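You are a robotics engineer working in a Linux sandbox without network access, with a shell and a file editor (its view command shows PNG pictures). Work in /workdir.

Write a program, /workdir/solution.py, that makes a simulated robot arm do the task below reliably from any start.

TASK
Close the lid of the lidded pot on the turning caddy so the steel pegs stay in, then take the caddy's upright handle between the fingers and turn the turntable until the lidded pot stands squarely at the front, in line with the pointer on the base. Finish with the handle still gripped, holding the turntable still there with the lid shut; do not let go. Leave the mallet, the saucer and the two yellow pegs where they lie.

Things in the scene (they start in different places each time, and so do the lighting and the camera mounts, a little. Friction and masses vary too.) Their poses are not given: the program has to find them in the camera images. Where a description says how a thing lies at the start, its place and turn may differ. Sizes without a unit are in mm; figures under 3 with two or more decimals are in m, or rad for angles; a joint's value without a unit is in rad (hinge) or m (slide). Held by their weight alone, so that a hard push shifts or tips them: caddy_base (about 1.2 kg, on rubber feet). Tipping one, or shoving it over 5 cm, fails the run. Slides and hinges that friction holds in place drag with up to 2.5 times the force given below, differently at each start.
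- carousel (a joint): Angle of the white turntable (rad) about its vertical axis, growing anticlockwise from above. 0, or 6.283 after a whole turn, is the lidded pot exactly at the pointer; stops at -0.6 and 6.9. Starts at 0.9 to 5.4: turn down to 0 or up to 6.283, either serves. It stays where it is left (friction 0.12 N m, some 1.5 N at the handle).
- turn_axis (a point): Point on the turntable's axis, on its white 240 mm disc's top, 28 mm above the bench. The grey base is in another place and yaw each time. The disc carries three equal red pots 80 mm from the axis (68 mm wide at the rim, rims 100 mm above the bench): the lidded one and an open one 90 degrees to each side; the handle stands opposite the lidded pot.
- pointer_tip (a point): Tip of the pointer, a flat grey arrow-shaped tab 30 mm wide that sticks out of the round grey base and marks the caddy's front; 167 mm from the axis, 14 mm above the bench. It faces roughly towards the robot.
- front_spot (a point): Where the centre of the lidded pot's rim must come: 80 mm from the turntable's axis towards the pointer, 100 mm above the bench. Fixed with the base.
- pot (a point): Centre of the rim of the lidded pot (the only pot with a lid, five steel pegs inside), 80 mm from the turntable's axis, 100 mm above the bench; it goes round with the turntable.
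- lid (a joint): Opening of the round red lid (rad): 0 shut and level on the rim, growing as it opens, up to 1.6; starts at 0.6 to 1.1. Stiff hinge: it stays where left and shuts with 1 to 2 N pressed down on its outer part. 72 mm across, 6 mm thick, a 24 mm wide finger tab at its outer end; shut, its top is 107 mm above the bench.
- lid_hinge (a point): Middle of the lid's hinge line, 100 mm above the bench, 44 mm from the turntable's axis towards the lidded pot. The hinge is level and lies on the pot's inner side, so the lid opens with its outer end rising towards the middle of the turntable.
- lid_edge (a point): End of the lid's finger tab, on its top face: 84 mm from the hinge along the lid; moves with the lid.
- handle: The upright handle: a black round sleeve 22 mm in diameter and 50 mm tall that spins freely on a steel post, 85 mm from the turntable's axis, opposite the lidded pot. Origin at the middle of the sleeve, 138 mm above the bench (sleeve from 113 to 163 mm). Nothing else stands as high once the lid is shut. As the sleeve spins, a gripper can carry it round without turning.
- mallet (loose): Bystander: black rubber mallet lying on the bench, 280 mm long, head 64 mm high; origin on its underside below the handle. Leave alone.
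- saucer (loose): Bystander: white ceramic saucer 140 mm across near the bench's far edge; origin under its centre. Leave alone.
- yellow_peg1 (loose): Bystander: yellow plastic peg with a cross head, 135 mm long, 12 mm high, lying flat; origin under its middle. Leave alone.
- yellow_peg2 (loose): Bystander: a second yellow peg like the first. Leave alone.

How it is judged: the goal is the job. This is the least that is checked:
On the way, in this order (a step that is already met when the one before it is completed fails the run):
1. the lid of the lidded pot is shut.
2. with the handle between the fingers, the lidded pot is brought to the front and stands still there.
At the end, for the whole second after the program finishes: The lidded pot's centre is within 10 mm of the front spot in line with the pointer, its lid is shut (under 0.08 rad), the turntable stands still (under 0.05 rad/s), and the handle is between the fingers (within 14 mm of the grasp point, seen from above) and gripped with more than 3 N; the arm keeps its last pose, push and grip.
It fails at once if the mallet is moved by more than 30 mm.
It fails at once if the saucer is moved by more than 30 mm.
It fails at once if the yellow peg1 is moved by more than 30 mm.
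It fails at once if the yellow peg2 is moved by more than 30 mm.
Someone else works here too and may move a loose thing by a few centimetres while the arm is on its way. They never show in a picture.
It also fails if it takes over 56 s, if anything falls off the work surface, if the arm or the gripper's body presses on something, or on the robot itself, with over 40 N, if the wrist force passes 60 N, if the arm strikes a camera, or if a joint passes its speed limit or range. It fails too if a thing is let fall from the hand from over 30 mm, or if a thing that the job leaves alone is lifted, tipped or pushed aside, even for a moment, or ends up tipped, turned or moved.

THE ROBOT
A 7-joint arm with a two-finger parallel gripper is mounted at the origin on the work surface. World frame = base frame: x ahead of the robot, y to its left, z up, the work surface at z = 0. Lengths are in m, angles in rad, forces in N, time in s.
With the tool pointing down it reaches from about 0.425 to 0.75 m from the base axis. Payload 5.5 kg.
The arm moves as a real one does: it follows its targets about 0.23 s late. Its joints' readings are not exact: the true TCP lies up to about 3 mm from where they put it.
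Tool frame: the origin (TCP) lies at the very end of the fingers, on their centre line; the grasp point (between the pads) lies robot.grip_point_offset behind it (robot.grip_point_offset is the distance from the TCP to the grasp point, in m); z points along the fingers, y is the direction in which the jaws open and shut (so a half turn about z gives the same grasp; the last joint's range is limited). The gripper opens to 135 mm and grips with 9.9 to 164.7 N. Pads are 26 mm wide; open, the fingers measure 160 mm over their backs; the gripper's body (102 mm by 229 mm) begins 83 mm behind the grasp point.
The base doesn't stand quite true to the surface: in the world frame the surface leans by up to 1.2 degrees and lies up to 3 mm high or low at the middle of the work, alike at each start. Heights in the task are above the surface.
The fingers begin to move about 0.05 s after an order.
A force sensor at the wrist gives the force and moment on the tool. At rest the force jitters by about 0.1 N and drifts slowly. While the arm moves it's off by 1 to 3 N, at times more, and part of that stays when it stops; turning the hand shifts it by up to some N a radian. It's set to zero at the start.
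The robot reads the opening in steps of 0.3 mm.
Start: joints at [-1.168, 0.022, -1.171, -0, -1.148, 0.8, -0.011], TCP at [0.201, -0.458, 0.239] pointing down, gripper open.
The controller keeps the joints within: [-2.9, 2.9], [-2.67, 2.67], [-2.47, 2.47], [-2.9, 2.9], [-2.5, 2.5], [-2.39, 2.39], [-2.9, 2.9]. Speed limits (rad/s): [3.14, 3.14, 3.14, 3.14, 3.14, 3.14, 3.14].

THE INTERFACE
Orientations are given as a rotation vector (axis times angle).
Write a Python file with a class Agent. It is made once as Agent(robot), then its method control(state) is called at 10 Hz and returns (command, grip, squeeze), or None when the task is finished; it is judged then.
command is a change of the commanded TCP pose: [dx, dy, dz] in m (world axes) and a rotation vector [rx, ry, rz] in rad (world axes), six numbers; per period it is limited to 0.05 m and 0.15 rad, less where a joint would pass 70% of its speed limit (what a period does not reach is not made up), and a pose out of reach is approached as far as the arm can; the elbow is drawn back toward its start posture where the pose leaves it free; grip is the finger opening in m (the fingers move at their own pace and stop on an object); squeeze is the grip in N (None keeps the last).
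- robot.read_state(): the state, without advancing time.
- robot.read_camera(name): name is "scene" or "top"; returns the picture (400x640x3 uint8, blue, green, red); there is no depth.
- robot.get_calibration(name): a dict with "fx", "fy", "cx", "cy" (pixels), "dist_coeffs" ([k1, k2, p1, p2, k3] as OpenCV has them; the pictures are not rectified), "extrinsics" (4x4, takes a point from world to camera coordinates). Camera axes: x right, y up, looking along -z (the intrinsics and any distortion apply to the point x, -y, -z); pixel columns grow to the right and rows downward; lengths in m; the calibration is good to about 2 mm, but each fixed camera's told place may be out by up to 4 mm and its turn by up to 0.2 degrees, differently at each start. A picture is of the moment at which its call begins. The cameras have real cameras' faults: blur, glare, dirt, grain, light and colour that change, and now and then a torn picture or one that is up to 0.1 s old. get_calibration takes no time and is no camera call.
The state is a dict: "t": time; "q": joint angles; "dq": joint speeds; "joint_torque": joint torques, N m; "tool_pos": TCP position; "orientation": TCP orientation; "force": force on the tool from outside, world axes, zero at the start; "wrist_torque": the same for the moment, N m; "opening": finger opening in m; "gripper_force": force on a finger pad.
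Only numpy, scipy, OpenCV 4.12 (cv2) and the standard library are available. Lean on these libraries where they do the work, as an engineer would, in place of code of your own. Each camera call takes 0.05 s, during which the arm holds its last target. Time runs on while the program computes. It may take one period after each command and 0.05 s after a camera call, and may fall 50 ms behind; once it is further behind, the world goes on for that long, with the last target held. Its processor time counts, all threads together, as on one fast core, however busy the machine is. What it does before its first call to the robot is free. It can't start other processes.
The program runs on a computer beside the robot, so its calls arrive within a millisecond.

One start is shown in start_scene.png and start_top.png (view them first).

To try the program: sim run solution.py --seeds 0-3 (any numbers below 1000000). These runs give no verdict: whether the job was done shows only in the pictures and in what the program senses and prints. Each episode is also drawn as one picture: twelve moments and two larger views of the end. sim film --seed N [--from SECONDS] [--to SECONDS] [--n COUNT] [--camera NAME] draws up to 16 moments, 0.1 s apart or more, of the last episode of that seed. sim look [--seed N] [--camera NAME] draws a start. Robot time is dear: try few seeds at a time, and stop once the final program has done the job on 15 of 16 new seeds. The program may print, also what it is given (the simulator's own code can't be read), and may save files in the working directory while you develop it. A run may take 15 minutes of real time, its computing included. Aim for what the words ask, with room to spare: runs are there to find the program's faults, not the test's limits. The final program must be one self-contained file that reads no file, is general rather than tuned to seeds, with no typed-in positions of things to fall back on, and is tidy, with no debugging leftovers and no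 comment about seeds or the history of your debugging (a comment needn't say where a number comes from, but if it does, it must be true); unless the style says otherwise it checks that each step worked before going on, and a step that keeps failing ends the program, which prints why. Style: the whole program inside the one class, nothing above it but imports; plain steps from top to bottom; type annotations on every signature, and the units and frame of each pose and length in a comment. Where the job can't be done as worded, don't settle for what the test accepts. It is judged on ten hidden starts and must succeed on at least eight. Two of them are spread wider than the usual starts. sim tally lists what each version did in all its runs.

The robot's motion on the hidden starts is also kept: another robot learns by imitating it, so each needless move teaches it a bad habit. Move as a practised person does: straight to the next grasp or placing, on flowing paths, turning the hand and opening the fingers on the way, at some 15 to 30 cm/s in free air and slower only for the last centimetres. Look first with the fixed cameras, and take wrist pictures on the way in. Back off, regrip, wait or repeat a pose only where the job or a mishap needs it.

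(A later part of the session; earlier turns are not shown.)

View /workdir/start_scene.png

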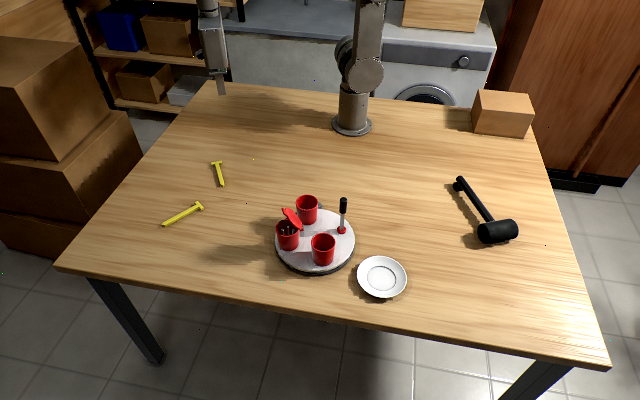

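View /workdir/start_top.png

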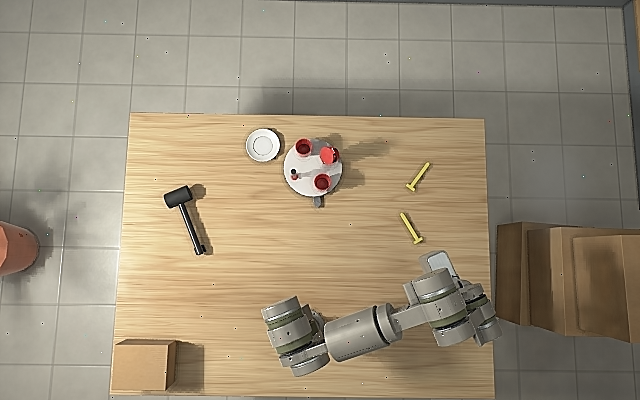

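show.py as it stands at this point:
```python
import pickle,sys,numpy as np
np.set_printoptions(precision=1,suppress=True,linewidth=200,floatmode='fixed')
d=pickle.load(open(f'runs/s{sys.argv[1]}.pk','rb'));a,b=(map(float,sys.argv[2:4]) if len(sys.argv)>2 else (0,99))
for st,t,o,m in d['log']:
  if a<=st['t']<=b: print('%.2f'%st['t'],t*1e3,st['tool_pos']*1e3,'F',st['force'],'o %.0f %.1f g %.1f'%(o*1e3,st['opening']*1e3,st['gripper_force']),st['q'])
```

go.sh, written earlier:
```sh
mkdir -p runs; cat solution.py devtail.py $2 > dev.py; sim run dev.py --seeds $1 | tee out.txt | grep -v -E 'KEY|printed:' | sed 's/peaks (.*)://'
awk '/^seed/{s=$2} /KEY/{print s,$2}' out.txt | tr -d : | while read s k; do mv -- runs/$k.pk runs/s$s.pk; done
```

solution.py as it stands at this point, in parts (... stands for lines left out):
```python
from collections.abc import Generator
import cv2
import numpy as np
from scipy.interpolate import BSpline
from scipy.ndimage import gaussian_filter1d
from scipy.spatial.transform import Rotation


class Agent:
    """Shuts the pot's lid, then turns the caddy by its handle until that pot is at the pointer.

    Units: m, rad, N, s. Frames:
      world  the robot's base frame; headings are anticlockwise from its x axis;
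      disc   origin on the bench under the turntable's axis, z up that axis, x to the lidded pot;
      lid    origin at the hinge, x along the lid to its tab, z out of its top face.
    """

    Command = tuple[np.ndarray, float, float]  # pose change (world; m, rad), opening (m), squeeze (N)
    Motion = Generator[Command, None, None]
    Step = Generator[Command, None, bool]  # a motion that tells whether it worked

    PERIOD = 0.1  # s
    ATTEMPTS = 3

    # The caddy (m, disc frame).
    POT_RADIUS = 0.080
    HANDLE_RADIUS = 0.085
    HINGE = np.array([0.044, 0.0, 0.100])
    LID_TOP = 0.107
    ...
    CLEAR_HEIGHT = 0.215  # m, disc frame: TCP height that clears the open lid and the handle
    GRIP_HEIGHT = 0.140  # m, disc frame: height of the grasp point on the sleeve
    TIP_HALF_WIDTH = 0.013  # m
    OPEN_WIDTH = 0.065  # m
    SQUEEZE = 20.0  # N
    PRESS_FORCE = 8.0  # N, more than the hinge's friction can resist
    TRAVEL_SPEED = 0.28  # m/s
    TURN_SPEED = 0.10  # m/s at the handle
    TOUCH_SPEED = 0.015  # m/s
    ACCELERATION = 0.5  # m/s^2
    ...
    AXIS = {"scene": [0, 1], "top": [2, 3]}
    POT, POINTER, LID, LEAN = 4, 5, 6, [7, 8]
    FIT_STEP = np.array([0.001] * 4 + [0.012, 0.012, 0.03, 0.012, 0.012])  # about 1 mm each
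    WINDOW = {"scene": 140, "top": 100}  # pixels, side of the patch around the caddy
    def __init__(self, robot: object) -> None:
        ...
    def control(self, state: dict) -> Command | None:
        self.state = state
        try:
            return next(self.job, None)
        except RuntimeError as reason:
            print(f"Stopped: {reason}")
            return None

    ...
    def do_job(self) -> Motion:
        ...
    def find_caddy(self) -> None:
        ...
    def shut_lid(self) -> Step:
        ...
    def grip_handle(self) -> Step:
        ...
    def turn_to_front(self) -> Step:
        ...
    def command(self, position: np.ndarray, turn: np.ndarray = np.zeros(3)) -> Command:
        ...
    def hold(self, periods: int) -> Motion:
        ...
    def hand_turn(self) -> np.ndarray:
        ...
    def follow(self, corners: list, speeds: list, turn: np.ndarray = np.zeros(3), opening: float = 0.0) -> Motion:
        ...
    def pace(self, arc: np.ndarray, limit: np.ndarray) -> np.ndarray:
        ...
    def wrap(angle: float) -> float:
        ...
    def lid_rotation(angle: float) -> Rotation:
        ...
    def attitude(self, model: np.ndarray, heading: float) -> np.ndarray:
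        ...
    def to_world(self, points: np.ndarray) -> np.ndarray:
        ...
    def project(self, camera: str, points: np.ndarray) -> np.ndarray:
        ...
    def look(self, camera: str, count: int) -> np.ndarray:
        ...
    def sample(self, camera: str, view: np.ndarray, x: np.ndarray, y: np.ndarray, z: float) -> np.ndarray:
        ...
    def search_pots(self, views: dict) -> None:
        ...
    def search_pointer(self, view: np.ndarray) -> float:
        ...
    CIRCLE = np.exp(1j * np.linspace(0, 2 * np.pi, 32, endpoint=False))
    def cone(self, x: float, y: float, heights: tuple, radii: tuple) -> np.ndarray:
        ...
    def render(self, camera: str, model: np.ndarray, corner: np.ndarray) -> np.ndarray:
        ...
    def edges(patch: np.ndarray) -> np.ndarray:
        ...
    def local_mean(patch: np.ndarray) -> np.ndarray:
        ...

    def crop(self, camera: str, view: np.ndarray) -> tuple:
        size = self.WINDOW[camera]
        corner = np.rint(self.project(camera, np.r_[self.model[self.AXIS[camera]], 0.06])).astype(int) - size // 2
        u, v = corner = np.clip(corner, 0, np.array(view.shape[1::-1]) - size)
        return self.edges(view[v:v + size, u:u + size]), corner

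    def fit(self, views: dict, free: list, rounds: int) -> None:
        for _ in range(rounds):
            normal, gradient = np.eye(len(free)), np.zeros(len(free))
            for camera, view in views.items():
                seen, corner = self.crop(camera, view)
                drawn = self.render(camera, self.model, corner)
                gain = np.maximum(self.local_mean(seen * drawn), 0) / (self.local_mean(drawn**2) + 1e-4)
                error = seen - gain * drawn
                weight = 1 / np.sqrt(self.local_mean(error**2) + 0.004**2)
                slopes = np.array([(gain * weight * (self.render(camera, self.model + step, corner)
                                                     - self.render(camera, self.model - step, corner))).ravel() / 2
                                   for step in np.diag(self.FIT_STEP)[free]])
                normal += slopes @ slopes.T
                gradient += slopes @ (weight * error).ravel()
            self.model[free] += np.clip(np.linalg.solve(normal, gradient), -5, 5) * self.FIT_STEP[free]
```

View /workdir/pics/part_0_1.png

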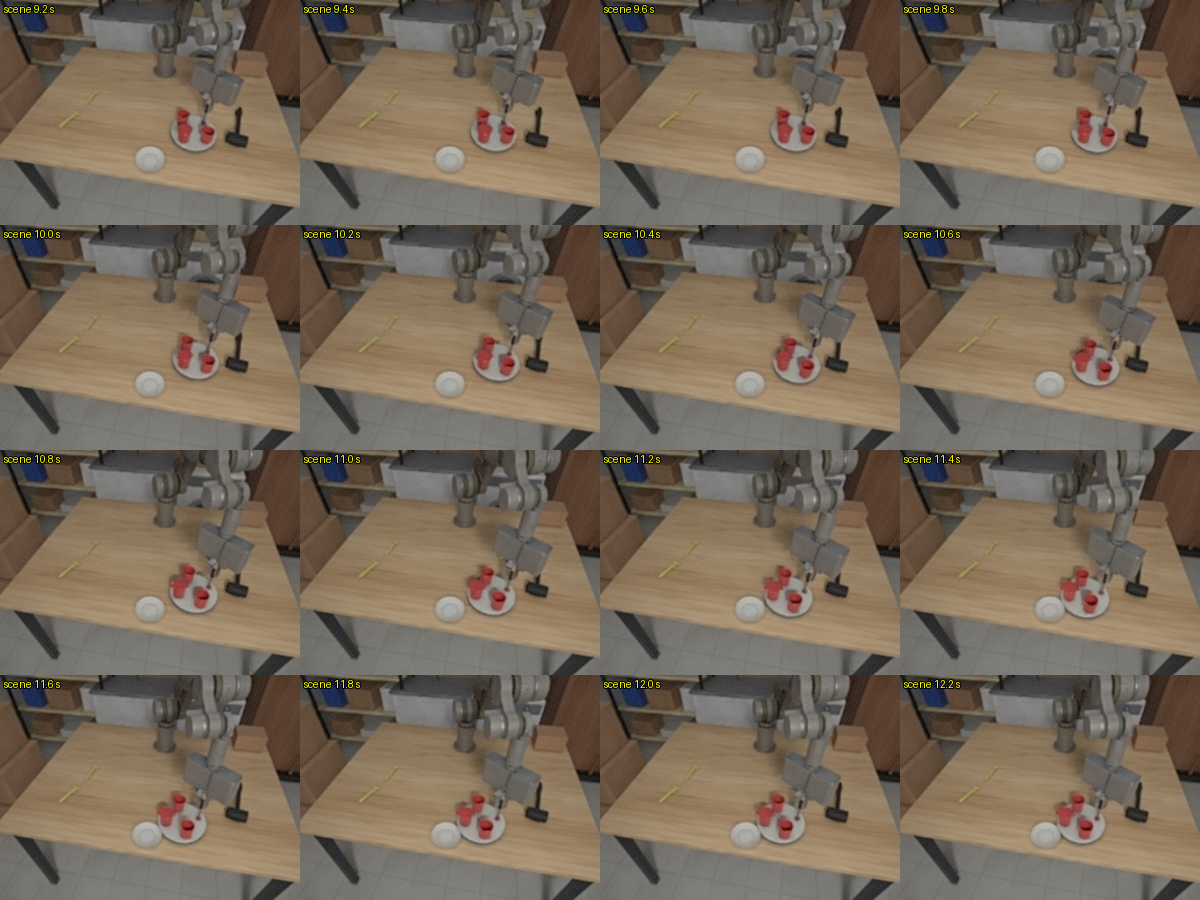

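```bash
cd /workdir; python3 - <<'E'
s=open('solution.py').read()
s=s.replace('''    def fit(self, views''','''    def unhidden(self, camera: str, corner: np.ndarray) -> np.ndarray:
        mask = np.ones((self.WINDOW[camera],) * 2, np.float32)
        hand = Rotation.from_rotvec(self.state["orientation"])
        fingers = (0.018, self.state["opening"] / 2 + 0.025, (0.005, -0.095))
        body = (0.058, 0.122, (-0.09, -0.22))
        for half_x, half_y, ends in (fingers, body):
            box = hand.apply(list(product((-half_x, half_x), (-half_y, half_y), ends))) + self.state["tool_pos"]
            cv2.fillConvexPoly(mask, cv2.convexHull(np.rint(self.project(camera, box) - corner).astype(np.int32)), 0)
        return cv2.erode(mask, np.ones((5, 5)))[..., None]

    def fit(self, views''').replace("weight = 1 / np","weight = self.unhidden(camera, corner) / np").replace("Generator\n\n","Generator\nfrom itertools import product\n\n",1)
open('solution.py','w').write(s)
E
cat > off.py <<'E'
import pickle,numpy as np,sys
from solution import Agent
np.set_printoptions(precision=4,suppress=True,linewidth=200)
class Fake:
    grip_point_offset=.0115
    def __init__(s,cal,st,ims): s.cal,s.st,s.ims,s.i=cal,st,ims,-1
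    def get_calibration(s,c): return s.cal[c]
    def read_state(s): return s.st
    def read_camera(s,c): s.i+=1; return s.ims[c][s.i%len(s.ims[c])]
if __name__=='__main__':
 for sd,k in((0,2),(0,3),(1,2)):
    d=pickle.load(open(f'runs/s{sd}.pk','rb'));t,b,_,st=d['fits'][k]
    a=Agent(Fake(d['cal'],st,{'scene':[im for tt,c,im in d['ims'] if t-.5<tt<=t]}));v={'scene':a.look('scene',3)}
    for free,dth in (([0,1,4],0),([0,1,4],-.15),([0,1,4,6],0)):
      a.model=b.copy();a.model[6]=0;a.model[4]+=dth;L=[]
      for i in range(8): a.fit(v,free,1);L.append(a.model[4])
      print(sd,k,b[4].round(3),np.array(L),(a.model-b)[:2],a.model[6])
E
python3 off.py
```

```text
0 2 1.132 [1.1164 1.1146 1.1143 1.1141 1.1142 1.1142 1.1142 1.1142] [-0.0007  0.    ] 0.0
0 2 1.132 [1.0416 1.1016 1.112  1.1138 1.1145 1.1141 1.1141 1.1141] [-0.0007  0.    ] 0.0
0 2 1.132 [1.1152 1.1136 1.113  1.1128 1.1128 1.1128 1.1128 1.1128] [-0.0005  0.    ] 0.01917474802434633
0 3 2.869 [2.8103 2.7763 2.7752 2.7746 2.7747 2.7747 2.7747 2.7747] [0.0055 0.0037] 0.0
0 3 2.869 [2.7726 2.7731 2.7734 2.774  2.7742 2.7744 2.7745 2.7747] [0.0055 0.0037] 0.0
0 3 2.869 [2.8103 2.7761 2.7747 2.7735 2.7729 2.7726 2.7726 2.7726] [0.0054 0.0037] 0.10042566772700585
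1 2 5.67 [5.641  5.637  5.636  5.6356 5.6358 5.6356 5.6359 5.6357] [-0.0001  0.0001] 0.0
1 2 5.67 [5.5796 5.6285 5.6331 5.6349 5.6357 5.636  5.6357 5.6359] [-0.0001  0.0001] 0.0
1 2 5.67 [5.6411 5.6374 5.6364 5.6364 5.636  5.6362 5.636  5.6361] [-0.0001  0.0001] 0.026764799611435762
```

```bash
cd /workdir; cat > solution.py <<'E'
from collections.abc import Iterator, Sequence
from itertools import product
from typing import Any

import cv2
import numpy as np
from scipy.interpolate import BSpline
from scipy.ndimage import gaussian_filter1d
from scipy.spatial.transform import Rotation


class Agent:
    """Shuts the pot's lid, then turns the caddy by its handle until that pot is at the pointer.

    Units are m, rad, N and s. Frames:
      world  the robot's base frame; headings are anticlockwise from its x axis;
      disc   origin on the bench under the turntable's axis, z up that axis, x to the lidded pot;
      base   as the disc frame, but x to the pointer;
      lid    origin at the hinge, x along the lid to its tab, z out of its top face;
      tool   origin at the TCP, z along the fingers, y along the jaws' travel.
    A step that finds it has failed raises RuntimeError with the reason.
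    """

    Command = tuple[np.ndarray, float, float]  # pose change (m, rad; world), opening (m), squeeze (N)
    Motion = Iterator[Command]
    Views = dict[str, np.ndarray]  # camera name -> colour maps from look()

    PERIOD = 0.1  # s
    LAG = 3.3  # periods from giving a target until the arm is there
    ATTEMPTS = 3

    # The caddy (m, disc frame).
    POT_CIRCLE = 0.080
    HANDLE = np.array([-0.085, 0.0, 0.138])
    HINGE = np.array([0.044, 0.0, 0.100])
    LID_TOP = 0.107

    # The hand.
    CLEAR_HEIGHT = 0.215  # m, disc frame: TCP height that clears the open lid and the handle
    INNER_REACH = 0.44  # m from the robot's base axis
    TIP_HALF_WIDTH = 0.013  # m, along tool x
    OPEN_WIDTH = 0.065  # m between the pads
    SQUEEZE = 20.0  # N
    LID_FORCE = 7.0  # N, more than the hinge's friction can resist
    HOLD_DOWN_FORCE = 10.0  # N down on the handle, so that the caddy's feet do not slide
    TRAVEL_SPEED = 0.28  # m/s
    WORK_SPEED = 0.09  # m/s, pushing the lid or carrying the handle round
    TOUCH_SPEED = 0.012  # m/s
    ACCELERATION = 0.5  # m/s^2, in free air
    TURN_ACCELERATION = 0.15  # m/s^2, with the handle in the hand
    ALIGNED = 0.035  # rad between lidded pot and pointer, about 3 mm at the pot

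    # Entries of the caddy model that is fitted to the pictures.
    AXIS = [0, 1]  # m, world x and y of the turntable's axis as the scene camera places it
    TOP_SHIFT = [2, 3]  # m, world: from there to where the top camera places it
    POT, POINTER = 4, 5  # rad, world headings of the lidded pot and the pointer
    LID = 6  # rad, opening of the lid
    LEAN = [7, 8]  # rad, the bench's lean about world x and y
    FIT_STEP = np.array([0.001] * 4 + [0.012, 0.012, 0.03, 0.012, 0.012])  # a small change in each
    WINDOW = {"scene": 140, "top": 100}  # pixels, side of the patch around the caddy
    CIRCLE = np.exp(1j * np.linspace(0, 2 * np.pi, 32, endpoint=False))

    def __init__(self, robot: Any) -> None:
        cv2.setNumThreads(1)
        self.robot = robot
        self.calibration = {camera: robot.get_calibration(camera) for camera in self.WINDOW}
        self.state = robot.read_state()
        self.target = np.array(self.state["tool_pos"])  # commanded TCP (m, world)
        self.opening = float(self.state["opening"])  # commanded opening (m)
        self.idle_force = np.zeros(3)  # N, world: what the wrist reads with the hand free
        self.model = np.zeros(len(self.FIT_STEP))
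        self.lid_is_shut = False
        self.job = self.do_job()

    def control(self, state: dict[str, Any]) -> Command | None:
        self.state = state
        try:
            return next(self.job, None)
        except RuntimeError as reason:
            print(f"Stopped: {reason}")
            return None

    # ---- The job ----

    def do_job(self) -> Motion:
        self.find_caddy()
        for attempt in range(1, self.ATTEMPTS + 1):
            try:
                if not self.lid_is_shut:
                    yield from self.shut_lid()
                yield from self.grip_handle()
                yield from self.turn_to_front()
                return
            except RuntimeError as reason:
                if attempt == self.ATTEMPTS:
                    raise
                print(f"Trying again: {reason}")
            yield from self.back_off()

    def find_caddy(self) -> None:
        """Fits the whole model to both cameras while the arm is still out of the way."""
        for _ in range(self.ATTEMPTS):
            views = {camera: self.look(camera) for camera in self.WINDOW}
            self.model[:] = 0
            self.model[[self.POINTER, self.LID]] = np.pi, 0.85  # the middle of their ranges
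            self.search_pots(views)
            self.fit(views, [*self.AXIS, *self.TOP_SHIFT, self.POT], rounds=5)
            pointer_contrast = self.search_pointer(views["top"])
            match = self.fit(views, list(range(len(self.model))), rounds=4)
            if match > 0.45 and pointer_contrast > 0.015:
                return
        raise RuntimeError("the caddy and its pointer cannot be made out in the pictures")

    def shut_lid(self) -> Motion:
        """Comes down behind the lid with closed fingers and sweeps it shut about its hinge."""
        contact = [0.062, 0.0, 0.007]  # m, lid frame: where the fingertips' outer edge pushes
        stroke = [self.lid_to_disc(contact, angle) - [self.TIP_HALF_WIDTH, 0, 0]
                  for angle in (1.3, 0.9, 0.5, 0.1)]  # m, disc frame
        above = self.to_world([stroke[0][0] - 0.005, 0.0, self.CLEAR_HEIGHT])
        way = [*self.way_to(above), *self.to_world(stroke)]  # m, world
        speeds = [self.TRAVEL_SPEED] * (len(way) - len(stroke)) + [self.WORK_SPEED] * len(stroke)
        yield from self.follow(way, speeds, opening=0.0, turn=self.hand_turn())

        while self.state["force"][2] < self.LID_FORCE:
            if self.to_disc(self.target)[2] < self.LID_TOP - 0.015:
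                raise RuntimeError("the fingers found no lid to press on")
            yield self.command(self.target - [0, 0, self.TOUCH_SPEED * self.PERIOD])
        if self.to_disc(self.state["tool_pos"])[2] > self.LID_TOP + 0.008:
            raise RuntimeError("the lid stopped before it was shut")
        self.model[self.LID] = 0.0
        self.lid_is_shut = True
        yield self.command(self.target + [0, 0, 0.006])  # takes the pressure off at once

    def grip_handle(self) -> Motion:
        """Crosses the disc, opening on the way, and closes on the sleeve.

        The jaws close along the handle's circle, so the turntable gives way to centre the sleeve.
        """
        here = self.to_disc(self.target)
        grasp = self.HANDLE - [0, 0, self.robot.grip_point_offset]
        way = [[here[0] - 0.005, 0, max(here[2], 0.145)], grasp + [0.04, 0, 0.004], grasp]  # m, disc frame
        yield from self.follow(self.to_world(way), [0.22, 0.18, 0.06], self.OPEN_WIDTH, np.zeros(3))
        for self.opening in (0.058, 0.050, 0.042, 0.035):
            yield self.command(self.target)
        self.idle_force = np.array(self.state["force"])
        for self.opening in (0.029, 0.023, 0.0, 0.0):
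            yield self.command(self.target)
        self.check_grip()
        yield self.command(self.target + self.give())
        self.look_again()

    def turn_to_front(self) -> Motion:
        """Turns the shorter way round, and corrects only if the camera then shows a need."""
        for _ in range(self.ATTEMPTS):
            yield from self.crank(self.angle_to_go())
            self.look_again()
            if abs(self.angle_to_go()) < self.ALIGNED:
                return
        raise RuntimeError("the lidded pot does not come into line with the pointer")

    def crank(self, angle: float) -> Motion:
        """Carries the gripped handle round the axis by angle (rad) and comes to rest."""
        radius = -self.HANDLE[0]
        arc = np.linspace(0, max(abs(angle) * radius, 1e-4), 100)  # m along the handle's circle
        shares = self.pace(arc, np.full(len(arc), self.WORK_SPEED), self.TURN_ACCELERATION) / arc[-1]
        headings = self.model[self.POT] + angle * np.r_[shares, np.ones(5)]
        handle_to_tcp = self.state["tool_pos"] - self.to_world(self.HANDLE)  # m, world
        plan = [np.array(self.state["tool_pos"])]  # m, world: where the TCP is wanted, per period
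        for heading in headings:
            self.check_grip()
            if np.linalg.norm((self.state["force"] - self.idle_force)[:2]) > 20:
                raise RuntimeError("the turntable is jammed")
            self.model[self.POT] = heading
            plan.append(self.to_world(self.HANDLE) + handle_to_tcp)
            due = [np.interp(len(plan) - 1 - self.LAG, range(len(plan)), axis) for axis in np.transpose(plan)]
            along = np.cross([0, 0, 1], self.outward())
            catch_up = 0.15 * along * (along @ (due - self.state["tool_pos"]))
            yield self.command(self.target + plan[-1] - plan[-2] + catch_up + self.give())

    def give(self) -> np.ndarray:
        """One period's shift (m, world) that eases the radial force and keeps the hold-down force."""
        force, outward = self.state["force"] - self.idle_force, self.outward()
        return 1.2e-4 * (force @ outward) * outward + [0, 0, 2.5e-5 * (force[2] - self.HOLD_DOWN_FORCE)]

    def check_grip(self) -> None:
        if not (0.018 < self.state["opening"] < 0.026 and self.state["gripper_force"] > 5):
            raise RuntimeError("the handle is not between the fingers")

    def look_again(self) -> None:
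        """Updates the caddy's place and turn from the scene camera, and checks that the lid is down."""
        views = {"scene": self.look("scene")}
        if self.fit(views, [*self.AXIS, self.POT], rounds=4) < 0.45:
            raise RuntimeError("the caddy is not where it should be")
        if self.lid_looks_open(views["scene"]):
            self.lid_is_shut = False
            raise RuntimeError("the lid is still open")

    def back_off(self) -> Motion:
        """After a mishap: lets go, rises clear of the caddy and finds it afresh."""
        self.opening = self.OPEN_WIDTH
        for _ in range(3):
            yield self.command(np.array(self.state["tool_pos"]))
        rise = np.array([0, 0, max(self.CLEAR_HEIGHT - self.target[2], 0.01)])  # m, world
        way = [self.target + rise / 2, self.target + rise]
        yield from self.follow(way, [self.TRAVEL_SPEED] * 2, self.OPEN_WIDTH, np.zeros(3))
        views = {"scene": self.look("scene")}
        self.search_pots(views)
        self.fit(views, [*self.AXIS, self.POT], rounds=6)

    # ---- Moving ----

    def command(self, position: np.ndarray, turn: Sequence[float] = (0.0, 0.0, 0.0)) -> Command:
        """Sends the TCP to position (m, world) and turns it by a rotation vector (rad, world)."""
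        change = np.r_[position - self.target, turn]
        self.target = position
        return change, self.opening, self.SQUEEZE

    def way_to(self, goal: np.ndarray) -> list[np.ndarray]:
        """Corners (m, world) of a way to goal, bowed only if it would pass inside the arm's reach."""
        middle = (self.target + goal) / 2
        radius = np.linalg.norm(middle[:2])
        middle[:2] *= 1 + 1.7 * max(self.INNER_REACH - radius, 0) / radius
        return [middle, goal + 0.2 * (middle - goal), goal]

    def hand_turn(self) -> np.ndarray:
        """Rotation vector (rad, world) that stands the hand square to the disc, jaws along disc y.

        Of the two that do, it takes the one that goes best with the arm's swing about its base,
        which keeps the last joint within its range.
        """
        now = Rotation.from_rotvec(self.state["orientation"])
        disc = Rotation.from_matrix(self.attitude(self.model, self.POT))
        turns = [(disc * Rotation.from_euler(flip, np.pi) * now.inv()).as_rotvec() for flip in "xy"]
        swing = np.angle(complex(*self.origin()[:2]) / complex(*self.target[:2]))
        return min(turns, key=lambda turn: abs(turn[2] - swing / 2))

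    def follow(self, corners: Sequence[np.ndarray], speeds: list[float], opening: float,
               turn: np.ndarray) -> Motion:
        """Moves on one smooth curve that rounds the corners (m, world) and ends at the last.

        speeds (m/s) hold near each corner. On the way the fingers go to opening (m) and the hand
        turns by the rotation vector turn (rad, world).
        """
        knots = np.r_[0, 0, np.linspace(0, 1, len(corners)), 1, 1]
        curve = BSpline(knots, np.array([self.target, *corners]), 2)
        u = np.linspace(0, 1, 400)
        arc = np.r_[0, np.cumsum(np.linalg.norm(np.diff(curve(u), axis=0), axis=1))]
        bend = np.linalg.norm(np.cross(curve(u, 1), curve(u, 2)), axis=1) + 1e-12
        bend_radius = np.maximum(np.linalg.norm(curve(u, 1), axis=1) ** 3 / bend, 0.001)
        limit = np.minimum(BSpline(knots, [speeds[0], *speeds], 2)(u), np.sqrt(self.ACCELERATION * bend_radius))
        turned = 0.0
        for distance in self.pace(arc, limit, self.ACCELERATION):
            share = np.sin(np.pi / 2 * min(distance / (0.8 * arc[-1]), 1))
            if distance > 0.015:
                self.opening = opening
            yield self.command(curve(np.interp(distance, arc, u)), turn * (share - turned))
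            turned = share

    def pace(self, arc: np.ndarray, limit: np.ndarray, acceleration: float) -> np.ndarray:
        """Distance (m) along arc after each period, from rest to rest, within the limits (m/s)."""
        limit = np.r_[0, limit[1:-1], 0]
        speed = np.sqrt(np.min(limit**2 + 2 * acceleration * np.abs(arc[:, None] - arc), axis=1))
        times = np.r_[0, np.cumsum(2 * np.diff(arc) / (speed[1:] + speed[:-1]))]
        return np.interp(np.linspace(0, times[-1], int(times[-1] / self.PERIOD) + 2)[1:], times, arc)

    # ---- Geometry ----

    def angle_to_go(self) -> float:
        """The shorter turn (rad) that brings the lidded pot to the pointer."""
        return (self.model[self.POINTER] - self.model[self.POT] + np.pi) % (2 * np.pi) - np.pi

    def origin(self) -> np.ndarray:
        """The disc frame's origin (m, world): halfway between the cameras' views, on the leaning bench."""
        x, y = self.model[self.AXIS] + self.model[self.TOP_SHIFT] / 2
        return np.array([x, y, y * self.model[self.LEAN[0]]])

    def outward(self) -> np.ndarray:
        """Level unit vector (world) from the turntable's axis to the hand."""
        offset = (self.state["tool_pos"] - self.to_world([0, 0, self.HANDLE[2]])) * [1, 1, 0]
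        return offset / np.linalg.norm(offset)

    def attitude(self, model: np.ndarray, heading: int) -> np.ndarray:
        """Rotation matrix to world from the disc frame (heading POT) or the base frame (POINTER)."""
        return Rotation.from_euler("zxy", model[[heading, *self.LEAN]]).as_matrix()

    def to_world(self, points: Sequence) -> np.ndarray:
        """Points (m) from the disc frame to world."""
        return np.asarray(points) @ self.attitude(self.model, self.POT).T + self.origin()

    def to_disc(self, points: np.ndarray) -> np.ndarray:
        """Points (m) from world to the disc frame."""
        return (points - self.origin()) @ self.attitude(self.model, self.POT)

    def lid_to_disc(self, points: Sequence, angle: float) -> np.ndarray:
        """Points (m) from the lid frame to the disc frame, with the lid open by angle (rad)."""
        return Rotation.from_rotvec([0, -angle, 0]).apply(points) + self.HINGE

    def project(self, camera: str, points: np.ndarray) -> np.ndarray:
        """Points (m, world) to pixels (column, row); neither camera's lens distorts."""
        lens = self.calibration[camera]
        x, y, z = np.moveaxis(points @ lens["extrinsics"][:3, :3].T + lens["extrinsics"][:3, 3], -1, 0)
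        return np.stack([lens["cx"] - lens["fx"] * x / z, lens["cy"] + lens["fy"] * y / z], axis=-1)

    def axis_seen_by(self, camera: str, model: np.ndarray) -> np.ndarray:
        """Foot of the turntable's axis (m, world) as one camera places it."""
        return np.r_[model[self.AXIS] + (model[self.TOP_SHIFT] if camera == "top" else 0), 0]

    # ---- Seeing ----

    def look(self, camera: str) -> np.ndarray:
        """Three maps of the median of three pictures: how red, how unlike wood, and how dark."""
        picture = np.median([self.robot.read_camera(camera) for _ in range(3)], axis=0)
        self.state = self.robot.read_state()
        blue, green, red = cv2.split(picture.astype(np.float32))
        light = red + 20
        return cv2.merge([np.clip((red - 2 * green + blue) / light, -0.1, 0.6),
                          np.clip((blue - green) / light, -0.35, 0.1),
                          -0.25 * np.log(light)])

    def sample(self, camera: str, view: np.ndarray, x: np.ndarray, y: np.ndarray, z: float) -> np.ndarray:
        """The view's values on a grid of points x, y at height z (m, world)."""
        pixels = self.project(camera, np.stack([x, y, np.full_like(x, z)], axis=-1))
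        return cv2.remap(view, pixels.astype(np.float32), None, cv2.INTER_LINEAR)

    def search_pots(self, views: Views) -> None:
        """Sets the axis and the turn roughly, by searching the bench for the pattern of three red pots."""
        cell, half = 0.005, 27  # m per cell; cells from the pattern's middle to its edge
        x, y = np.mgrid[0.15:1.0:cell, -0.6:0.6:cell]  # m, world
        dx, dy = np.mgrid[-half:half + 1, -half:half + 1] * cell
        red = sum(np.clip(self.sample(camera, view, x, y, 0.075)[..., 0], 0, 0.3)
                  for camera, view in views.items())
        found = []
        for heading in np.arange(0, 2 * np.pi, 0.15):
            centres = self.POT_CIRCLE * np.exp(1j * heading) * np.array([1, 1j, -1j])
            pots = sum(np.abs(dx + 1j * dy - centre) < 0.035 for centre in centres).astype(np.float32)
            _, score, _, (j, i) = cv2.minMaxLoc(cv2.matchTemplate(red, pots - pots.mean(), cv2.TM_CCORR))
            found.append((score, x[i + half, 0], y[0, j + half], heading))
        self.model[[*self.AXIS, self.POT]] = max(found)[1:]

    def search_pointer(self, view: np.ndarray) -> float:
        """Sets the pointer roughly, at the narrow grey patch beside the disc; returns its contrast."""
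        x, y, _ = self.axis_seen_by("top", self.model)
        headings = np.pi + np.arange(-1.9, 1.9, 0.01)  # rad, world: the side towards the robot
        radii = np.linspace(0.132, 0.155, 7)[:, None]  # m from the axis
        ring = self.sample("top", view, x + radii * np.cos(headings), y + radii * np.sin(headings), 0.014)
        grey = gaussian_filter1d(ring[..., 1].mean(axis=0), 5)
        flank = 25  # samples from the pointer's middle to the wood on either side
        contrast = grey[flank:-flank] - np.maximum(grey[:-2 * flank], grey[2 * flank:])
        self.model[self.POINTER] = headings[flank + contrast.argmax()]
        return float(contrast.max())

    def fit(self, views: Views, free: list[int], rounds: int) -> float:
        """Moves the free model entries until the drawn edges lie on the seen ones.

        Each Gauss-Newton round takes contrast and weights afresh for every neighbourhood, so
        that haze, glare and shadows count for little. Returns the mean match of the views.
        """
        steps = np.diag(self.FIT_STEP)[free]
        for _ in range(rounds):
            normal, gradient = np.eye(len(free)), np.zeros(len(free))
            for camera, view in views.items():
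                seen, visible, corner = self.crop(camera, view)
                drawn = self.draw(camera, self.model, corner)
                gain = np.maximum(self.local_mean(seen * drawn), 0) / (self.local_mean(drawn**2) + 1e-4)
                error = seen - gain * drawn
                weight = visible / np.sqrt(self.local_mean(error**2) + 0.004**2)
                changes = [self.draw(camera, self.model + step, corner) - self.draw(camera, self.model - step, corner)
                           for step in steps]
                slopes = (gain * weight * changes / 2).reshape(len(free), -1)
                normal += slopes @ slopes.T
                gradient += slopes @ (weight * error).ravel()
            self.model += np.clip(np.linalg.solve(normal, gradient), -5, 5) @ steps
        return float(np.mean([self.match(camera, view, self.model) for camera, view in views.items()]))

    def match(self, camera: str, view: np.ndarray, model: np.ndarray) -> float:
        """Correlation of the red parts' seen and drawn edges; 1 is perfect."""
        seen, visible, corner = self.crop(camera, view)
        pair = [(edges * visible)[..., 0] for edges in (seen, self.draw(camera, model, corner))]
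        return cv2.matchTemplate(*pair, cv2.TM_CCORR_NORMED).item()

    def lid_looks_open(self, view: np.ndarray) -> bool:
        """Whether some wide opening matches the scene view clearly better than a shut lid does."""
        models = np.tile(self.model, (6, 1))
        models[:, self.LID] = 0.0, 0.4, 0.6, 0.8, 1.0, 1.2
        shut, *opened = [self.match("scene", view, model) for model in models]
        return max(opened) > shut + 0.03

    def crop(self, camera: str, view: np.ndarray) -> tuple[np.ndarray, np.ndarray, np.ndarray]:
        """The patch around the caddy: its edges, a mask of what the hand leaves in sight, its corner."""
        size = self.WINDOW[camera]
        middle = self.project(camera, self.axis_seen_by(camera, self.model) + [0, 0, 0.06])
        column, row = corner = np.clip(middle.astype(int) - size // 2, 0, np.array(view.shape[1::-1]) - size)
        hand = Rotation.from_rotvec(self.state["orientation"])
        fingers = self.box((-0.024, 0.024), self.state["opening"] / 2 + 0.03, (-0.095, 0.01))  # m, tool frame
        body = self.box((-0.063, 0.063), 0.127, (-0.22, -0.085))  # m, tool frame
        visible = np.ones((size, size), np.float32)
        for part in (fingers, body):
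            pixels = self.project(camera, hand.apply(part) + self.state["tool_pos"]) - corner
            cv2.fillConvexPoly(visible, cv2.convexHull(np.rint(pixels).astype(np.int32)), 0)
        return self.edges(view[row:row + size, column:column + size]), visible[..., None], corner

    def draw(self, camera: str, model: np.ndarray, corner: np.ndarray) -> np.ndarray:
        """The edges that the model would show in the patch at corner (pixels)."""
        red, grey, black = (255, 255, 0), (0, 255, 0), (0, 255, 255)  # in the maps of look()
        pointer = np.r_[self.box((0.1, 0.15), 0.015, (0.009, 0.014)), [[0.167, 0, 0.014]]]
        fixed = [(pointer, grey), (self.cone(0, 0, (0.004, 0.028), (0.122, 0.1195)), grey)]  # m, base frame
        lid = [self.cone(0.036, 0, (0.001, 0.007), (0.036, 0.036)),
               self.box((0.06, 0.084), 0.012, (0.001, 0.007))]  # m, lid frame
        pot, handle = self.POT_CIRCLE, self.HANDLE[0]
        carried = [  # m, disc frame: pots, lid and tab, then the handle's foot, post and sleeve
            *[(self.cone(x, y, (0.028, 0.1), (0.028, 0.0335)), red) for x, y in ((pot, 0), (0, pot), (0, -pot))],
            *[(self.lid_to_disc(part, model[self.LID]), red) for part in lid],
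            (self.cone(handle, 0, (0.028, 0.036), (0.013, 0.013)), red),
            (self.cone(handle, 0, (0.036, 0.113), (0.006, 0.006)), grey),
            (self.cone(handle, 0, (0.113, 0.163), (0.011, 0.011)), black)]
        base, disc = self.attitude(model, self.POINTER), self.attitude(model, self.POT)
        towards_camera = self.calibration[camera]["extrinsics"][2, :3] @ disc
        carried.sort(key=lambda solid: solid[0].mean(axis=0) @ towards_camera)

        axis, size, zoom = self.axis_seen_by(camera, model), self.WINDOW[camera], 4
        canvas = np.zeros((zoom * size, zoom * size, 3), np.uint8)
        for solids, attitude in ((fixed, base), (carried, disc)):
            for points, colour in solids:
                pixels = (self.project(camera, points @ attitude.T + axis) - corner + 0.5) * zoom - 0.5
                cv2.fillConvexPoly(canvas, cv2.convexHull(np.rint(pixels * 16).astype(np.int32)), colour, shift=4)
        return self.edges(cv2.resize(canvas, (size, size), interpolation=cv2.INTER_AREA) / np.float32(255))

    def cone(self, x: float, y: float, heights: tuple[float, float], radii: tuple[float, float]) -> np.ndarray:
        """Points (m) on both rims of an upright cut cone at x, y."""
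        rims = np.outer(radii, self.CIRCLE).ravel()
        return np.column_stack([x + rims.real, y + rims.imag, np.repeat(heights, len(self.CIRCLE))])

    @staticmethod
    def box(x: tuple[float, float], half_y: float, z: tuple[float, float]) -> np.ndarray:
        """Corners (m) of a box that is symmetric about y = 0."""
        return np.array(list(product(x, (-half_y, half_y), z)))

    @staticmethod
    def edges(patch: np.ndarray) -> np.ndarray:
        return cv2.GaussianBlur(patch, (5, 5), 0.9) - cv2.GaussianBlur(patch, (13, 13), 2.5)

    @staticmethod
    def local_mean(patch: np.ndarray) -> np.ndarray:
        return cv2.GaussianBlur(patch, (0, 0), 4)
E
bash go.sh 0-1; python3 show.py 1 4.5 99 | cut -c1-95;python3 show.py 0 7 99 | cut -c1-95
```

```text
seed 0: stopped at 0.30 s: the program stopped with an error, or used up its computing time (0.3 s)
   {'wrist_N': 0.04, 'joint_speed': 0.0}
    Traceback (most recent call last):
      File "/workdir/dev.py", line 461, in control
        c=super().control(st); s.log.append((st,s.target.copy(),s.opening,s.model.copy()))
      File "/workdir/dev.py", line 78, in control
        return next(self.job, None)
      File "/workdir/dev.py", line 86, in do_job
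        self.find_caddy()
        ~~~~~~~~~~~~~~~^^
      File "/workdir/dev.py", line 107, in find_caddy
        self.fit(views, [*self.AXIS, *self.TOP_SHIFT, self.POT], rounds=5)
        ~~~~~~~~^^^^^^^^^^^^^^^^^^^^^^^^^^^^^^^^^^^^^^^^^^^^^^^^^^^^^^^^^^
    TypeError: Agent.fit() missing 1 required positional argument: 'n'
seed 1: stopped at 0.30 s: the program stopped with an error, or used up its computing time (0.3 s)
   {'wrist_N': 0.04, 'joint_speed': 0.0}
    Traceback (most recent call last):
      File "/workdir/dev.py", line 461, in control
        c=super().control(st); s.log.append((st,s.target.copy(),s.opening,s.model.copy()))
      File "/workdir/dev.py", line 78, in control
        return next(self.job, None)
      File "/workdir/dev.py", line 86, in do_job
        self.find_caddy()
        ~~~~~~~~~~~~~~~^^
      File "/workdir/dev.py", line 107, in find_caddy
        self.fit(views, [*self.AXIS, *self.TOP_SHIFT, self.POT], rounds=5)
        ~~~~~~~~^^^^^^^^^^^^^^^^^^^^^^^^^^^^^^^^^^^^^^^^^^^^^^^^^^^^^^^^^^
    TypeError: Agent.fit() missing 1 required positional argument: 'n'
2 run
4.52 [640.9 185.7 141.6] [622.4 200.2 165.0] F [1.0 1.0 0.2] o 0 0.3 g 0.0 [ 0.3  0.4 -0.9  0.0
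4.62 [644.3 183.4 135.6] [628.6 195.4 157.2] F [0.9 0.6 0.3] o 0 0.3 g 0.0 [ 0.3  0.5 -0.9  0.0
4.72 [646.9 181.7 130.4] [634.1 190.9 149.9] F [ 0.9  0.1 -0.1] o 0 0.3 g 0.0 [ 0.3  0.5 -0.9  
4.82 [648.7 180.4 126.2] [639.1 187.3 143.6] F [0.5 0.7 1.6] o 0 0.3 g 0.7 [ 0.3  0.5 -0.9  0.0
4.92 [650.1 179.5 122.9] [643.3 184.2 138.1] F [0.4 1.7 0.5] o 0 0.3 g 0.5 [ 0.3  0.5 -0.9 -0.0
5.02 [651.1 178.8 120.3] [646.3 182.2 132.9] F [0.8 0.7 1.6] o 0 0.3 g 0.6 [ 0.3  0.5 -0.9 -0.0
5.12 [651.9 178.3 118.3] [648.3 180.7 128.4] F [1.1 1.4 1.1] o 0 0.3 g 0.5 [ 0.3  0.5 -0.9 -0.0
5.22 [652.5 177.9 116.7] [649.7 179.6 124.7] F [0.7 2.0 0.7] o 0 0.3 g 0.5 [ 0.3  0.5 -0.9 -0.0
5.32 [652.5 177.9 115.2] [650.6 178.8 121.8] F [0.0 1.6 1.0] o 0 0.3 g 0.4 [ 0.3  0.5 -0.9 -0.0
5.42 [652.5 177.9 113.7] [651.4 178.2 119.5] F [-0.0  1.3  0.5] o 0 0.3 g 0.4 [ 0.3  0.5 -0.9 -
5.52 [652.5 177.9 112.2] [651.9 177.8 117.7] F [-0.2  1.2  1.0] o 0 0.3 g 0.4 [ 0.3  0.5 -0.9 -
5.62 [652.5 177.9 110.7] [652.2 177.6 116.1] F [-0.3  1.2  0.9] o 0 0.3 g 0.4 [ 0.3  0.5 -0.9 -
5.72 [652.5 177.9 109.2] [652.5 177.5 114.6] F [-0.1  0.4  0.7] o 0 0.3 g 0.5 [ 0.3  0.5 -0.9 -
5.82 [652.5 177.9 107.7] [652.7 177.4 113.1] F [ 0.4 -0.3  0.9] o 0 0.3 g 0.5 [ 0.3  0.5 -0.9 -
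5.92 [652.5 177.9 106.2] [652.8 177.4 111.6] F [ 0.7 -0.2  1.0] o 0 0.3 g 0.5 [ 0.3  0.5 -0.9 -
6.02 [653.0 177.4 114.3] [653.0 177.4 110.3] F [-0.3 -1.8 10.6] o 0 0.3 g 5.4 [ 0.3  0.5 -0.9 -
6.12 [652.5 177.8 116.7] [653.1 177.5 110.1] F [-2.4 -1.5 19.7] o 0 0.3 g 9.8 [ 0.3  0.5 -0.9 -
6.22 [650.4 179.1 123.7] [653.1 177.5 110.1] F [-2.4 -1.5 19.8] o 0 0.3 g 9.9 [ 0.3  0.5 -0.9 -
6.32 [644.9 182.9 133.8] [653.2 177.6 110.4] F [-6.2  0.4  8.2] o 65 0.3 g 4.2 [ 0.3  0.5 -0.9 
6.42 [635.1 189.8 142.3] [653.9 177.7 112.2] F [ 1.0  0.7 -0.2] o 65 4.8 g 0.0 [ 0.3  0.5 -0.9 
6.52 [621.0 199.6 146.9] [651.2 177.4 116.7] F [ 1.2 -0.6 -1.2] o 65 22.2 g 0.0 [ 0.3  0.5 -0.9
6.62 [604.8 211.0 147.5] [644.7 180.7 126.2] F [ 0.2  0.1 -1.7] o 65 42.2 g 0.0 [ 0.3  0.5 -0.9
6.72 [588.9 222.3 146.6] [637.5 188.8 139.6] F [ 1.2 -1.1  2.4] o 65 60.2 g 0.0 [ 0.3  0.5 -0.9
6.82 [573.8 232.9 144.6] [621.5 198.0 146.3] F [-0.2  0.3 -0.7] o 65 64.4 g 0.0 [ 0.3  0.4 -0.9
6.92 [560.2 242.6 141.3] [606.4 208.8 148.0] F [-0.6  1.2 -0.1] o 65 65.0 g 0.0 [ 0.3  0.4 -1.0
7.02 [548.6 250.8 137.5] [591.4 219.7 148.1] F [0.2 0.5 0.1] o 65 65.0 g 0.0 [ 0.3  0.4 -1.0 -0
7.12 [538.9 257.7 134.9] [576.7 230.0 146.6] F [-0.5  2.2  0.9] o 65 65.0 g 0.0 [ 0.4  0.3 -1.0
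7.22 [530.9 263.3 133.3] [563.3 239.5 143.9] F [ 0.3  1.1 -0.6] o 65 65.0 g 0.0 [ 0.4  0.3 -1.1
7.32 [524.4 267.9 132.4] [551.6 247.8 140.8] F [-0.2 -0.0 -0.0] o 65 65.0 g 0.0 [ 0.4  0.3 -1.1
7.42 [519.3 271.5 131.9] [541.9 255.1 137.7] F [ 0.2  0.6 -0.3] o 65 65.0 g 0.0 [ 0.4  0.3 -1.1
7.52 [515.3 274.3 131.7] [533.5 261.1 135.4] F [-0.0  0.7  0.2] o 65 65.0 g 0.0 [ 0.4  0.3 -1.1
7.62 [512.2 276.5 131.6] [526.7 265.9 134.0] F [-0.2  0.6 -0.6] o 65 65.0 g 0.0 [ 0.5  0.3 -1.2
7.72 [509.8 278.2 131.6] [521.2 269.8 133.1] F [0.4 0.7 0.3] o 65 65.0 g 0.0 [ 0.5  0.2 -1.2 -0
7.82 [507.9 279.5 131.5] [516.9 272.9 132.7] F [-0.2  0.8  0.8] o 65 65.0 g 0.0 [ 0.5  0.2 -1.2
7.92 [507.9 279.5 131.5] [513.5 275.3 132.4] F [-0.1  0.4  0.2] o 65 65.0 g 0.0 [ 0.5  0.2 -1.2
8.02 [507.9 279.5 131.5] [510.9 277.1 132.2] F [0.2 1.0 0.5] o 65 65.0 g 0.0 [ 0.5  0.2 -1.2 -0
8.12 [507.9 279.5 131.5] [509.3 278.3 132.2] F [0.3 0.8 0.2] o 0 65.0 g 0.0 [ 0.5  0.2 -1.2 -0.
8.22 [507.9 279.5 131.5] [508.6 278.8 132.1] F [ 0.5  0.9 -0.3] o 0 60.5 g 0.0 [ 0.5  0.2 -1.2 
8.32 [507.9 279.5 131.5] [508.3 279.0 132.1] F [0.3 0.5 0.0] o 0 43.1 g 0.0 [ 0.5  0.2 -1.2 -0.
8.42 [507.9 279.5 131.5] [507.8 278.7 132.0] F [-1.3 -3.6  3.8] o 0 23.2 g 2.5 [ 0.5  0.2 -1.2 
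8.52 [507.9 279.5 131.5] [508.0 278.9 132.0] F [0.0 0.7 2.0] o 0 21.6 g 20.0 [ 0.5  0.2 -1.2 -0
8.62 [507.9 279.5 131.5] [508.0 278.9 132.0] F [0.2 0.5 1.8] o 0 21.6 g 20.0 [ 0.5  0.2 -1.2 -0
8.72 [507.9 279.5 131.5] [508.0 278.9 132.0] F [0.2 0.5 1.7] o 0 21.6 g 20.0 [ 0.5  0.2 -1.2 -0
8.82 [507.9 279.5 131.5] [508.0 278.9 132.0] F [0.1 0.4 1.9] o 0 21.6 g 20.0 [ 0.5  0.2 -1.2 -0
8.92 [507.9 279.5 131.5] [508.0 278.9 132.0] F [0.1 0.6 1.7] o 0 21.6 g 20.0 [ 0.5  0.2 -1.2 -0
9.02 [507.9 279.5 131.5] [508.0 278.9 132.0] F [0.2 0.5 1.8] o 0 21.6 g 20.0 [ 0.5  0.2 -1.2 -0
9.12 [509.4 281.4 131.6] [508.0 278.9 132.0] F [0.2 0.5 1.8] o 0 21.6 g 20.0 [ 0.5  0.2 -1.2 -0
9.43 [514.0 286.6 131.7] [508.0 278.9 132.0] F [0.1 0.6 1.7] o 0 21.6 g 20.0 [ 0.5  0.2 -1.2 -0
9.53 [520.9 293.2 131.8] [507.9 279.1 132.0] F [ 3.3 -4.6  0.4] o 0 21.6 g 20.0 [ 0.5  0.2 -1.2
9.62 [528.7 299.0 131.8] [508.7 280.7 132.1] F [-3.7 -3.7 -1.8] o 0 21.6 g 20.0 [ 0.5  0.2 -1.2
9.72 [537.0 303.9 131.9] [513.6 285.9 132.3] F [-1.4 -0.2 -6.4] o 0 21.6 g 20.0 [ 0.5  0.2 -1.2
9.82 [545.8 307.8 132.0] [520.4 292.0 132.6] F [-1.6  1.9 -5.1] o 0 21.6 g 20.0 [ 0.5  0.3 -1.1
9.93 [555.0 310.7 132.1] [527.8 297.5 132.6] F [-3.0  2.5 -5.2] o 0 21.6 g 20.0 [ 0.5  0.3 -1.1
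10.03 [564.5 312.5 132.1] [536.0 302.4 132.7] F [-2.5  2.6 -4.6] o 0 21.6 g 20.0 [ 0.5  0.3 -1.
10.12 [574.1 313.2 132.2] [544.4 307.0 132.7] F [-1.7  2.3 -4.8] o 0 21.6 g 20.0 [ 0.5  0.4 -1.
10.22 [583.8 312.8 132.2] [552.4 311.4 132.6] F [-2.3  0.2 -3.7] o 0 21.6 g 20.0 [ 0.5  0.4 -1.
10.32 [593.3 311.4 132.2] [560.9 314.6 132.7] F [-2.2  1.3 -4.0] o 0 21.6 g 20.0 [ 0.5  0.4 -1.
10.43 [602.6 308.9 132.2] [570.5 316.2 132.8] F [-2.6  3.0 -4.2] o 0 21.6 g 20.0 [ 0.5  0.4 -1.
10.53 [611.6 305.3 132.2] [580.4 315.6 132.9] F [-2.3  2.6 -4.8] o 0 21.6 g 20.0 [ 0.5  0.5 -0.
10.62 [620.1 300.7 132.2] [590.5 313.1 132.9] F [-1.4  3.2 -5.3] o 0 21.6 g 20.0 [ 0.5  0.5 -0.
10.72 [628.0 295.2 132.1] [600.3 309.8 132.9] F [-2.6  3.7 -4.6] o 0 21.6 g 20.0 [ 0.5  0.5 -0.
10.82 [635.3 288.9 132.1] [609.7 305.7 132.9] F [-2.9  5.0 -3.8] o 0 21.6 g 20.0 [ 0.5  0.5 -0.
10.93 [641.8 281.8 132.0] [618.4 300.9 132.8] F [-1.9  4.6 -3.6] o 0 21.6 g 20.0 [ 0.4  0.5 -0.
11.03 [647.4 273.9 131.9] [626.5 295.5 132.8] F [-3.0  4.7 -3.3] o 0 21.6 g 20.0 [ 0.4  0.6 -0.
11.12 [652.1 265.5 131.9] [633.9 289.3 132.8] F [-2.1  5.5 -3.6] o 0 21.6 g 20.0 [ 0.4  0.6 -0.
11.22 [655.8 256.7 131.8] [640.6 282.5 132.8] F [-1.1  7.0 -2.9] o 0 21.6 g 20.0 [ 0.4  0.6 -0.
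11.32 [657.9 250.0 131.7] [646.7 275.0 132.8] F [-1.5  6.9 -3.2] o 0 21.6 g 20.0 [ 0.4  0.6 -0.
11.43 [658.5 247.7 131.7] [651.6 266.8 132.7] F [-0.8  6.7 -2.9] o 0 21.6 g 20.0 [ 0.4  0.6 -0.
11.53 [658.5 247.7 131.7] [655.1 258.9 132.6] F [-1.4  5.1 -3.6] o 0 21.6 g 20.0 [ 0.4  0.6 -0.
11.62 [658.5 247.7 131.7] [657.6 253.0 132.6] F [-1.0  5.4 -3.2] o 0 21.6 g 20.0 [ 0.4  0.6 -0.
11.72 [658.5 247.7 131.7] [658.8 249.8 132.6] F [-1.7  5.5 -3.0] o 0 21.6 g 20.0 [ 0.4  0.6 -0.
11.82 [658.5 247.7 131.7] [659.3 248.5 132.6] F [-1.7  6.3 -3.0] o 0 21.6 g 20.0 [ 0.4  0.6 -0.
11.93 [658.5 247.7 131.7] [659.5 247.9 132.6] F [-1.8  6.4 -2.8] o 0 21.6 g 20.0 [ 0.4  0.6 -0.
12.03 [658.5 247.7 131.7] [660.0 247.8 132.7] F [-1.6  5.3 -3.6] o 0 21.6 g 20.0 [ 0.4  0.6 -0.
12.12 [658.5 247.7 131.7] [660.2 247.7 132.7] F [-1.8  5.4 -3.7] o 0 21.6 g 20.0 [ 0.4  0.6 -0.
7.01 [ 565.5 -101.5  127.1] [573.2 -86.0 129.4] F [ 1.1 -1.2  0.3] o 65 65.0 g 0.0 [-0.2  0.2 -
7.11 [ 564.2 -104.1  127.0] [570.3 -92.0 128.6] F [ 1.0 -0.6  0.2] o 65 65.0 g 0.0 [-0.2  0.2 -
7.21 [ 563.3 -106.2  127.0] [568.1 -96.8 128.1] F [ 1.1 -0.8  0.1] o 65 65.0 g 0.0 [-0.2  0.2 -
7.31 [ 563.3 -106.2  127.0] [ 566.3 -100.5  127.9] F [ 1.4 -0.9 -0.0] o 65 65.0 g 0.0 [-0.2  0.
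7.41 [ 563.3 -106.2  127.0] [ 564.9 -103.4  127.7] F [ 1.0 -0.8  0.2] o 65 65.0 g 0.0 [-0.2  0.
7.51 [ 563.3 -106.2  127.0] [ 564.0 -105.2  127.6] F [ 1.2 -0.7 -0.2] o 0 65.0 g 0.0 [-0.2  0.2
7.61 [ 563.3 -106.2  127.0] [ 563.7 -106.0  127.6] F [ 1.4 -0.8 -0.1] o 0 60.5 g 0.0 [-0.2  0.2
7.71 [ 563.3 -106.2  127.0] [ 563.5 -106.3  127.6] F [ 1.3 -0.7 -0.0] o 0 43.1 g 0.0 [-0.2  0.2
7.81 [ 563.3 -106.2  127.0] [ 563.8 -106.6  127.6] F [ 9.9 -4.7 -1.7] o 0 23.2 g 2.2 [-0.2  0.2
7.91 [ 563.3 -106.2  127.0] [ 563.7 -106.5  127.5] F [ 1.3 -0.3  1.2] o 0 21.6 g 20.0 [-0.2  0.
8.01 [ 563.3 -106.2  127.0] [ 563.7 -106.5  127.5] F [ 1.3 -0.4  1.5] o 0 21.6 g 20.0 [-0.2  0.
8.11 [ 563.3 -106.2  127.0] [ 563.7 -106.5  127.5] F [ 1.5 -0.4  1.3] o 0 21.6 g 20.0 [-0.2  0.
8.21 [ 563.3 -106.2  127.0] [ 563.7 -106.5  127.5] F [ 1.4 -0.3  1.5] o 0 21.6 g 20.0 [-0.2  0.
8.31 [ 563.3 -106.2  127.0] [ 563.7 -106.5  127.5] F [ 1.3 -0.4  1.4] o 0 21.6 g 20.0 [-0.2  0.
8.41 [ 563.3 -106.2  127.0] [ 563.7 -106.5  127.5] F [ 1.3 -0.4  1.4] o 0 21.6 g 20.0 [-0.2  0.
8.51 [ 565.6 -107.3  127.0] [ 563.7 -106.5  127.5] F [ 1.4 -0.3  1.3] o 0 21.6 g 20.0 [-0.2  0.
8.82 [ 572.4 -110.0  126.9] [ 563.7 -106.6  127.5] F [1.5 0.5 1.2] o 0 21.6 g 20.0 [-0.2  0.2 -
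8.93 [ 581.9 -112.8  126.8] [ 563.6 -106.7  127.5] F [2.6 5.5 0.3] o 0 21.6 g 20.0 [-0.2  0.2 -
9.03 [ 591.8 -114.4  126.7] [ 564.5 -107.5  127.5] F [-1.2  4.8  1.0] o 0 21.6 g 20.0 [-0.2  0.
9.12 [ 601.7 -114.9  126.6] [ 569.2 -109.5  127.6] F [-3.1  0.4  0.2] o 0 21.6 g 20.0 [-0.2  0.
9.22 [ 611.6 -114.2  126.5] [ 578.1 -112.1  127.6] F [-2.9 -1.1 -2.5] o 0 21.6 g 20.0 [-0.2  0.
9.32 [ 621.4 -112.4  126.5] [ 588.7 -114.3  127.6] F [-2.1 -0.0 -0.5] o 0 21.6 g 20.0 [-0.2  0.
9.43 [ 630.9 -109.4  126.5] [ 598.8 -116.3  127.5] F [-1.7  4.1  1.8] o 0 21.6 g 20.0 [-0.2  0.
9.53 [ 640.0 -105.4  126.5] [ 608.7 -117.0  127.5] F [-2.6  2.6  2.3] o 0 21.6 g 20.0 [-0.2  0.
9.62 [ 648.5 -100.3  126.5] [ 618.5 -116.0  127.6] F [-1.5 -2.5  3.2] o 0 21.6 g 20.0 [-0.2  0.
9.72 [656.4 -94.2 126.6] [ 629.1 -113.5  127.7] F [-1.2 -6.7  1.5] o 0 21.6 g 20.0 [-0.2  0.4 -
9.82 [663.6 -87.3 126.7] [ 638.6 -109.7  127.8] F [ 0.2 -7.0  2.2] o 0 21.6 g 20.0 [-0.2  0.4 -
9.93 [669.8 -79.6 126.7] [ 647.5 -105.0  127.8] F [ 0.4 -6.9  1.8] o 0 21.6 g 20.0 [-0.2  0.4 -
10.03 [675.2 -71.1 126.8] [655.7 -99.3 127.9] F [ 1.1 -6.3  1.3] o 0 21.6 g 20.0 [-0.2  0.5 -0.
10.12 [679.5 -62.2 127.0] [663.2 -92.6 128.0] F [ 2.1 -6.8  1.6] o 0 21.6 g 20.0 [-0.1  0.5 -0.
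10.22 [682.0 -55.3 127.1] [669.9 -85.1 128.2] F [ 1.6 -6.4  2.5] o 0 21.6 g 20.0 [-0.1  0.5 -0.
10.32 [682.7 -52.8 127.1] [675.6 -77.0 128.3] F [ 3.6 -6.7  2.1] o 0 21.6 g 20.0 [-0.1  0.5 -0.
10.43 [682.7 -52.8 127.1] [680.1 -69.0 128.4] F [ 4.2 -5.9  2.1] o 0 21.6 g 20.0 [-0.1  0.5 -0.
10.53 [682.7 -52.8 127.1] [683.0 -62.9 128.5] F [ 4.5 -5.7  2.0] o 0 21.6 g 20.0 [-0.1  0.5 -0.
10.62 [682.7 -52.8 127.1] [684.5 -59.5 128.5] F [ 4.8 -5.7  1.8] o 0 21.6 g 20.0 [-0.1  0.5 -0.
10.72 [682.7 -52.8 127.1] [685.1 -58.0 128.5] F [ 4.5 -5.9  1.7] o 0 21.6 g 20.0 [-0.1  0.5 -0.
10.82 [682.7 -52.8 127.1] [685.3 -57.4 128.6] F [ 4.4 -5.9  1.6] o 0 21.6 g 20.0 [-0.1  0.5 -0.
10.93 [682.7 -52.8 127.1] [685.4 -57.2 128.6] F [ 4.3 -5.7  1.5] o 0 21.6 g 20.0 [-0.1  0.5 -0.
11.03 [682.7 -52.8 127.1] [685.5 -57.1 128.6] F [ 4.3 -5.6  1.5] o 0 21.6 g 20.0 [-0.1  0.5 -0.
```

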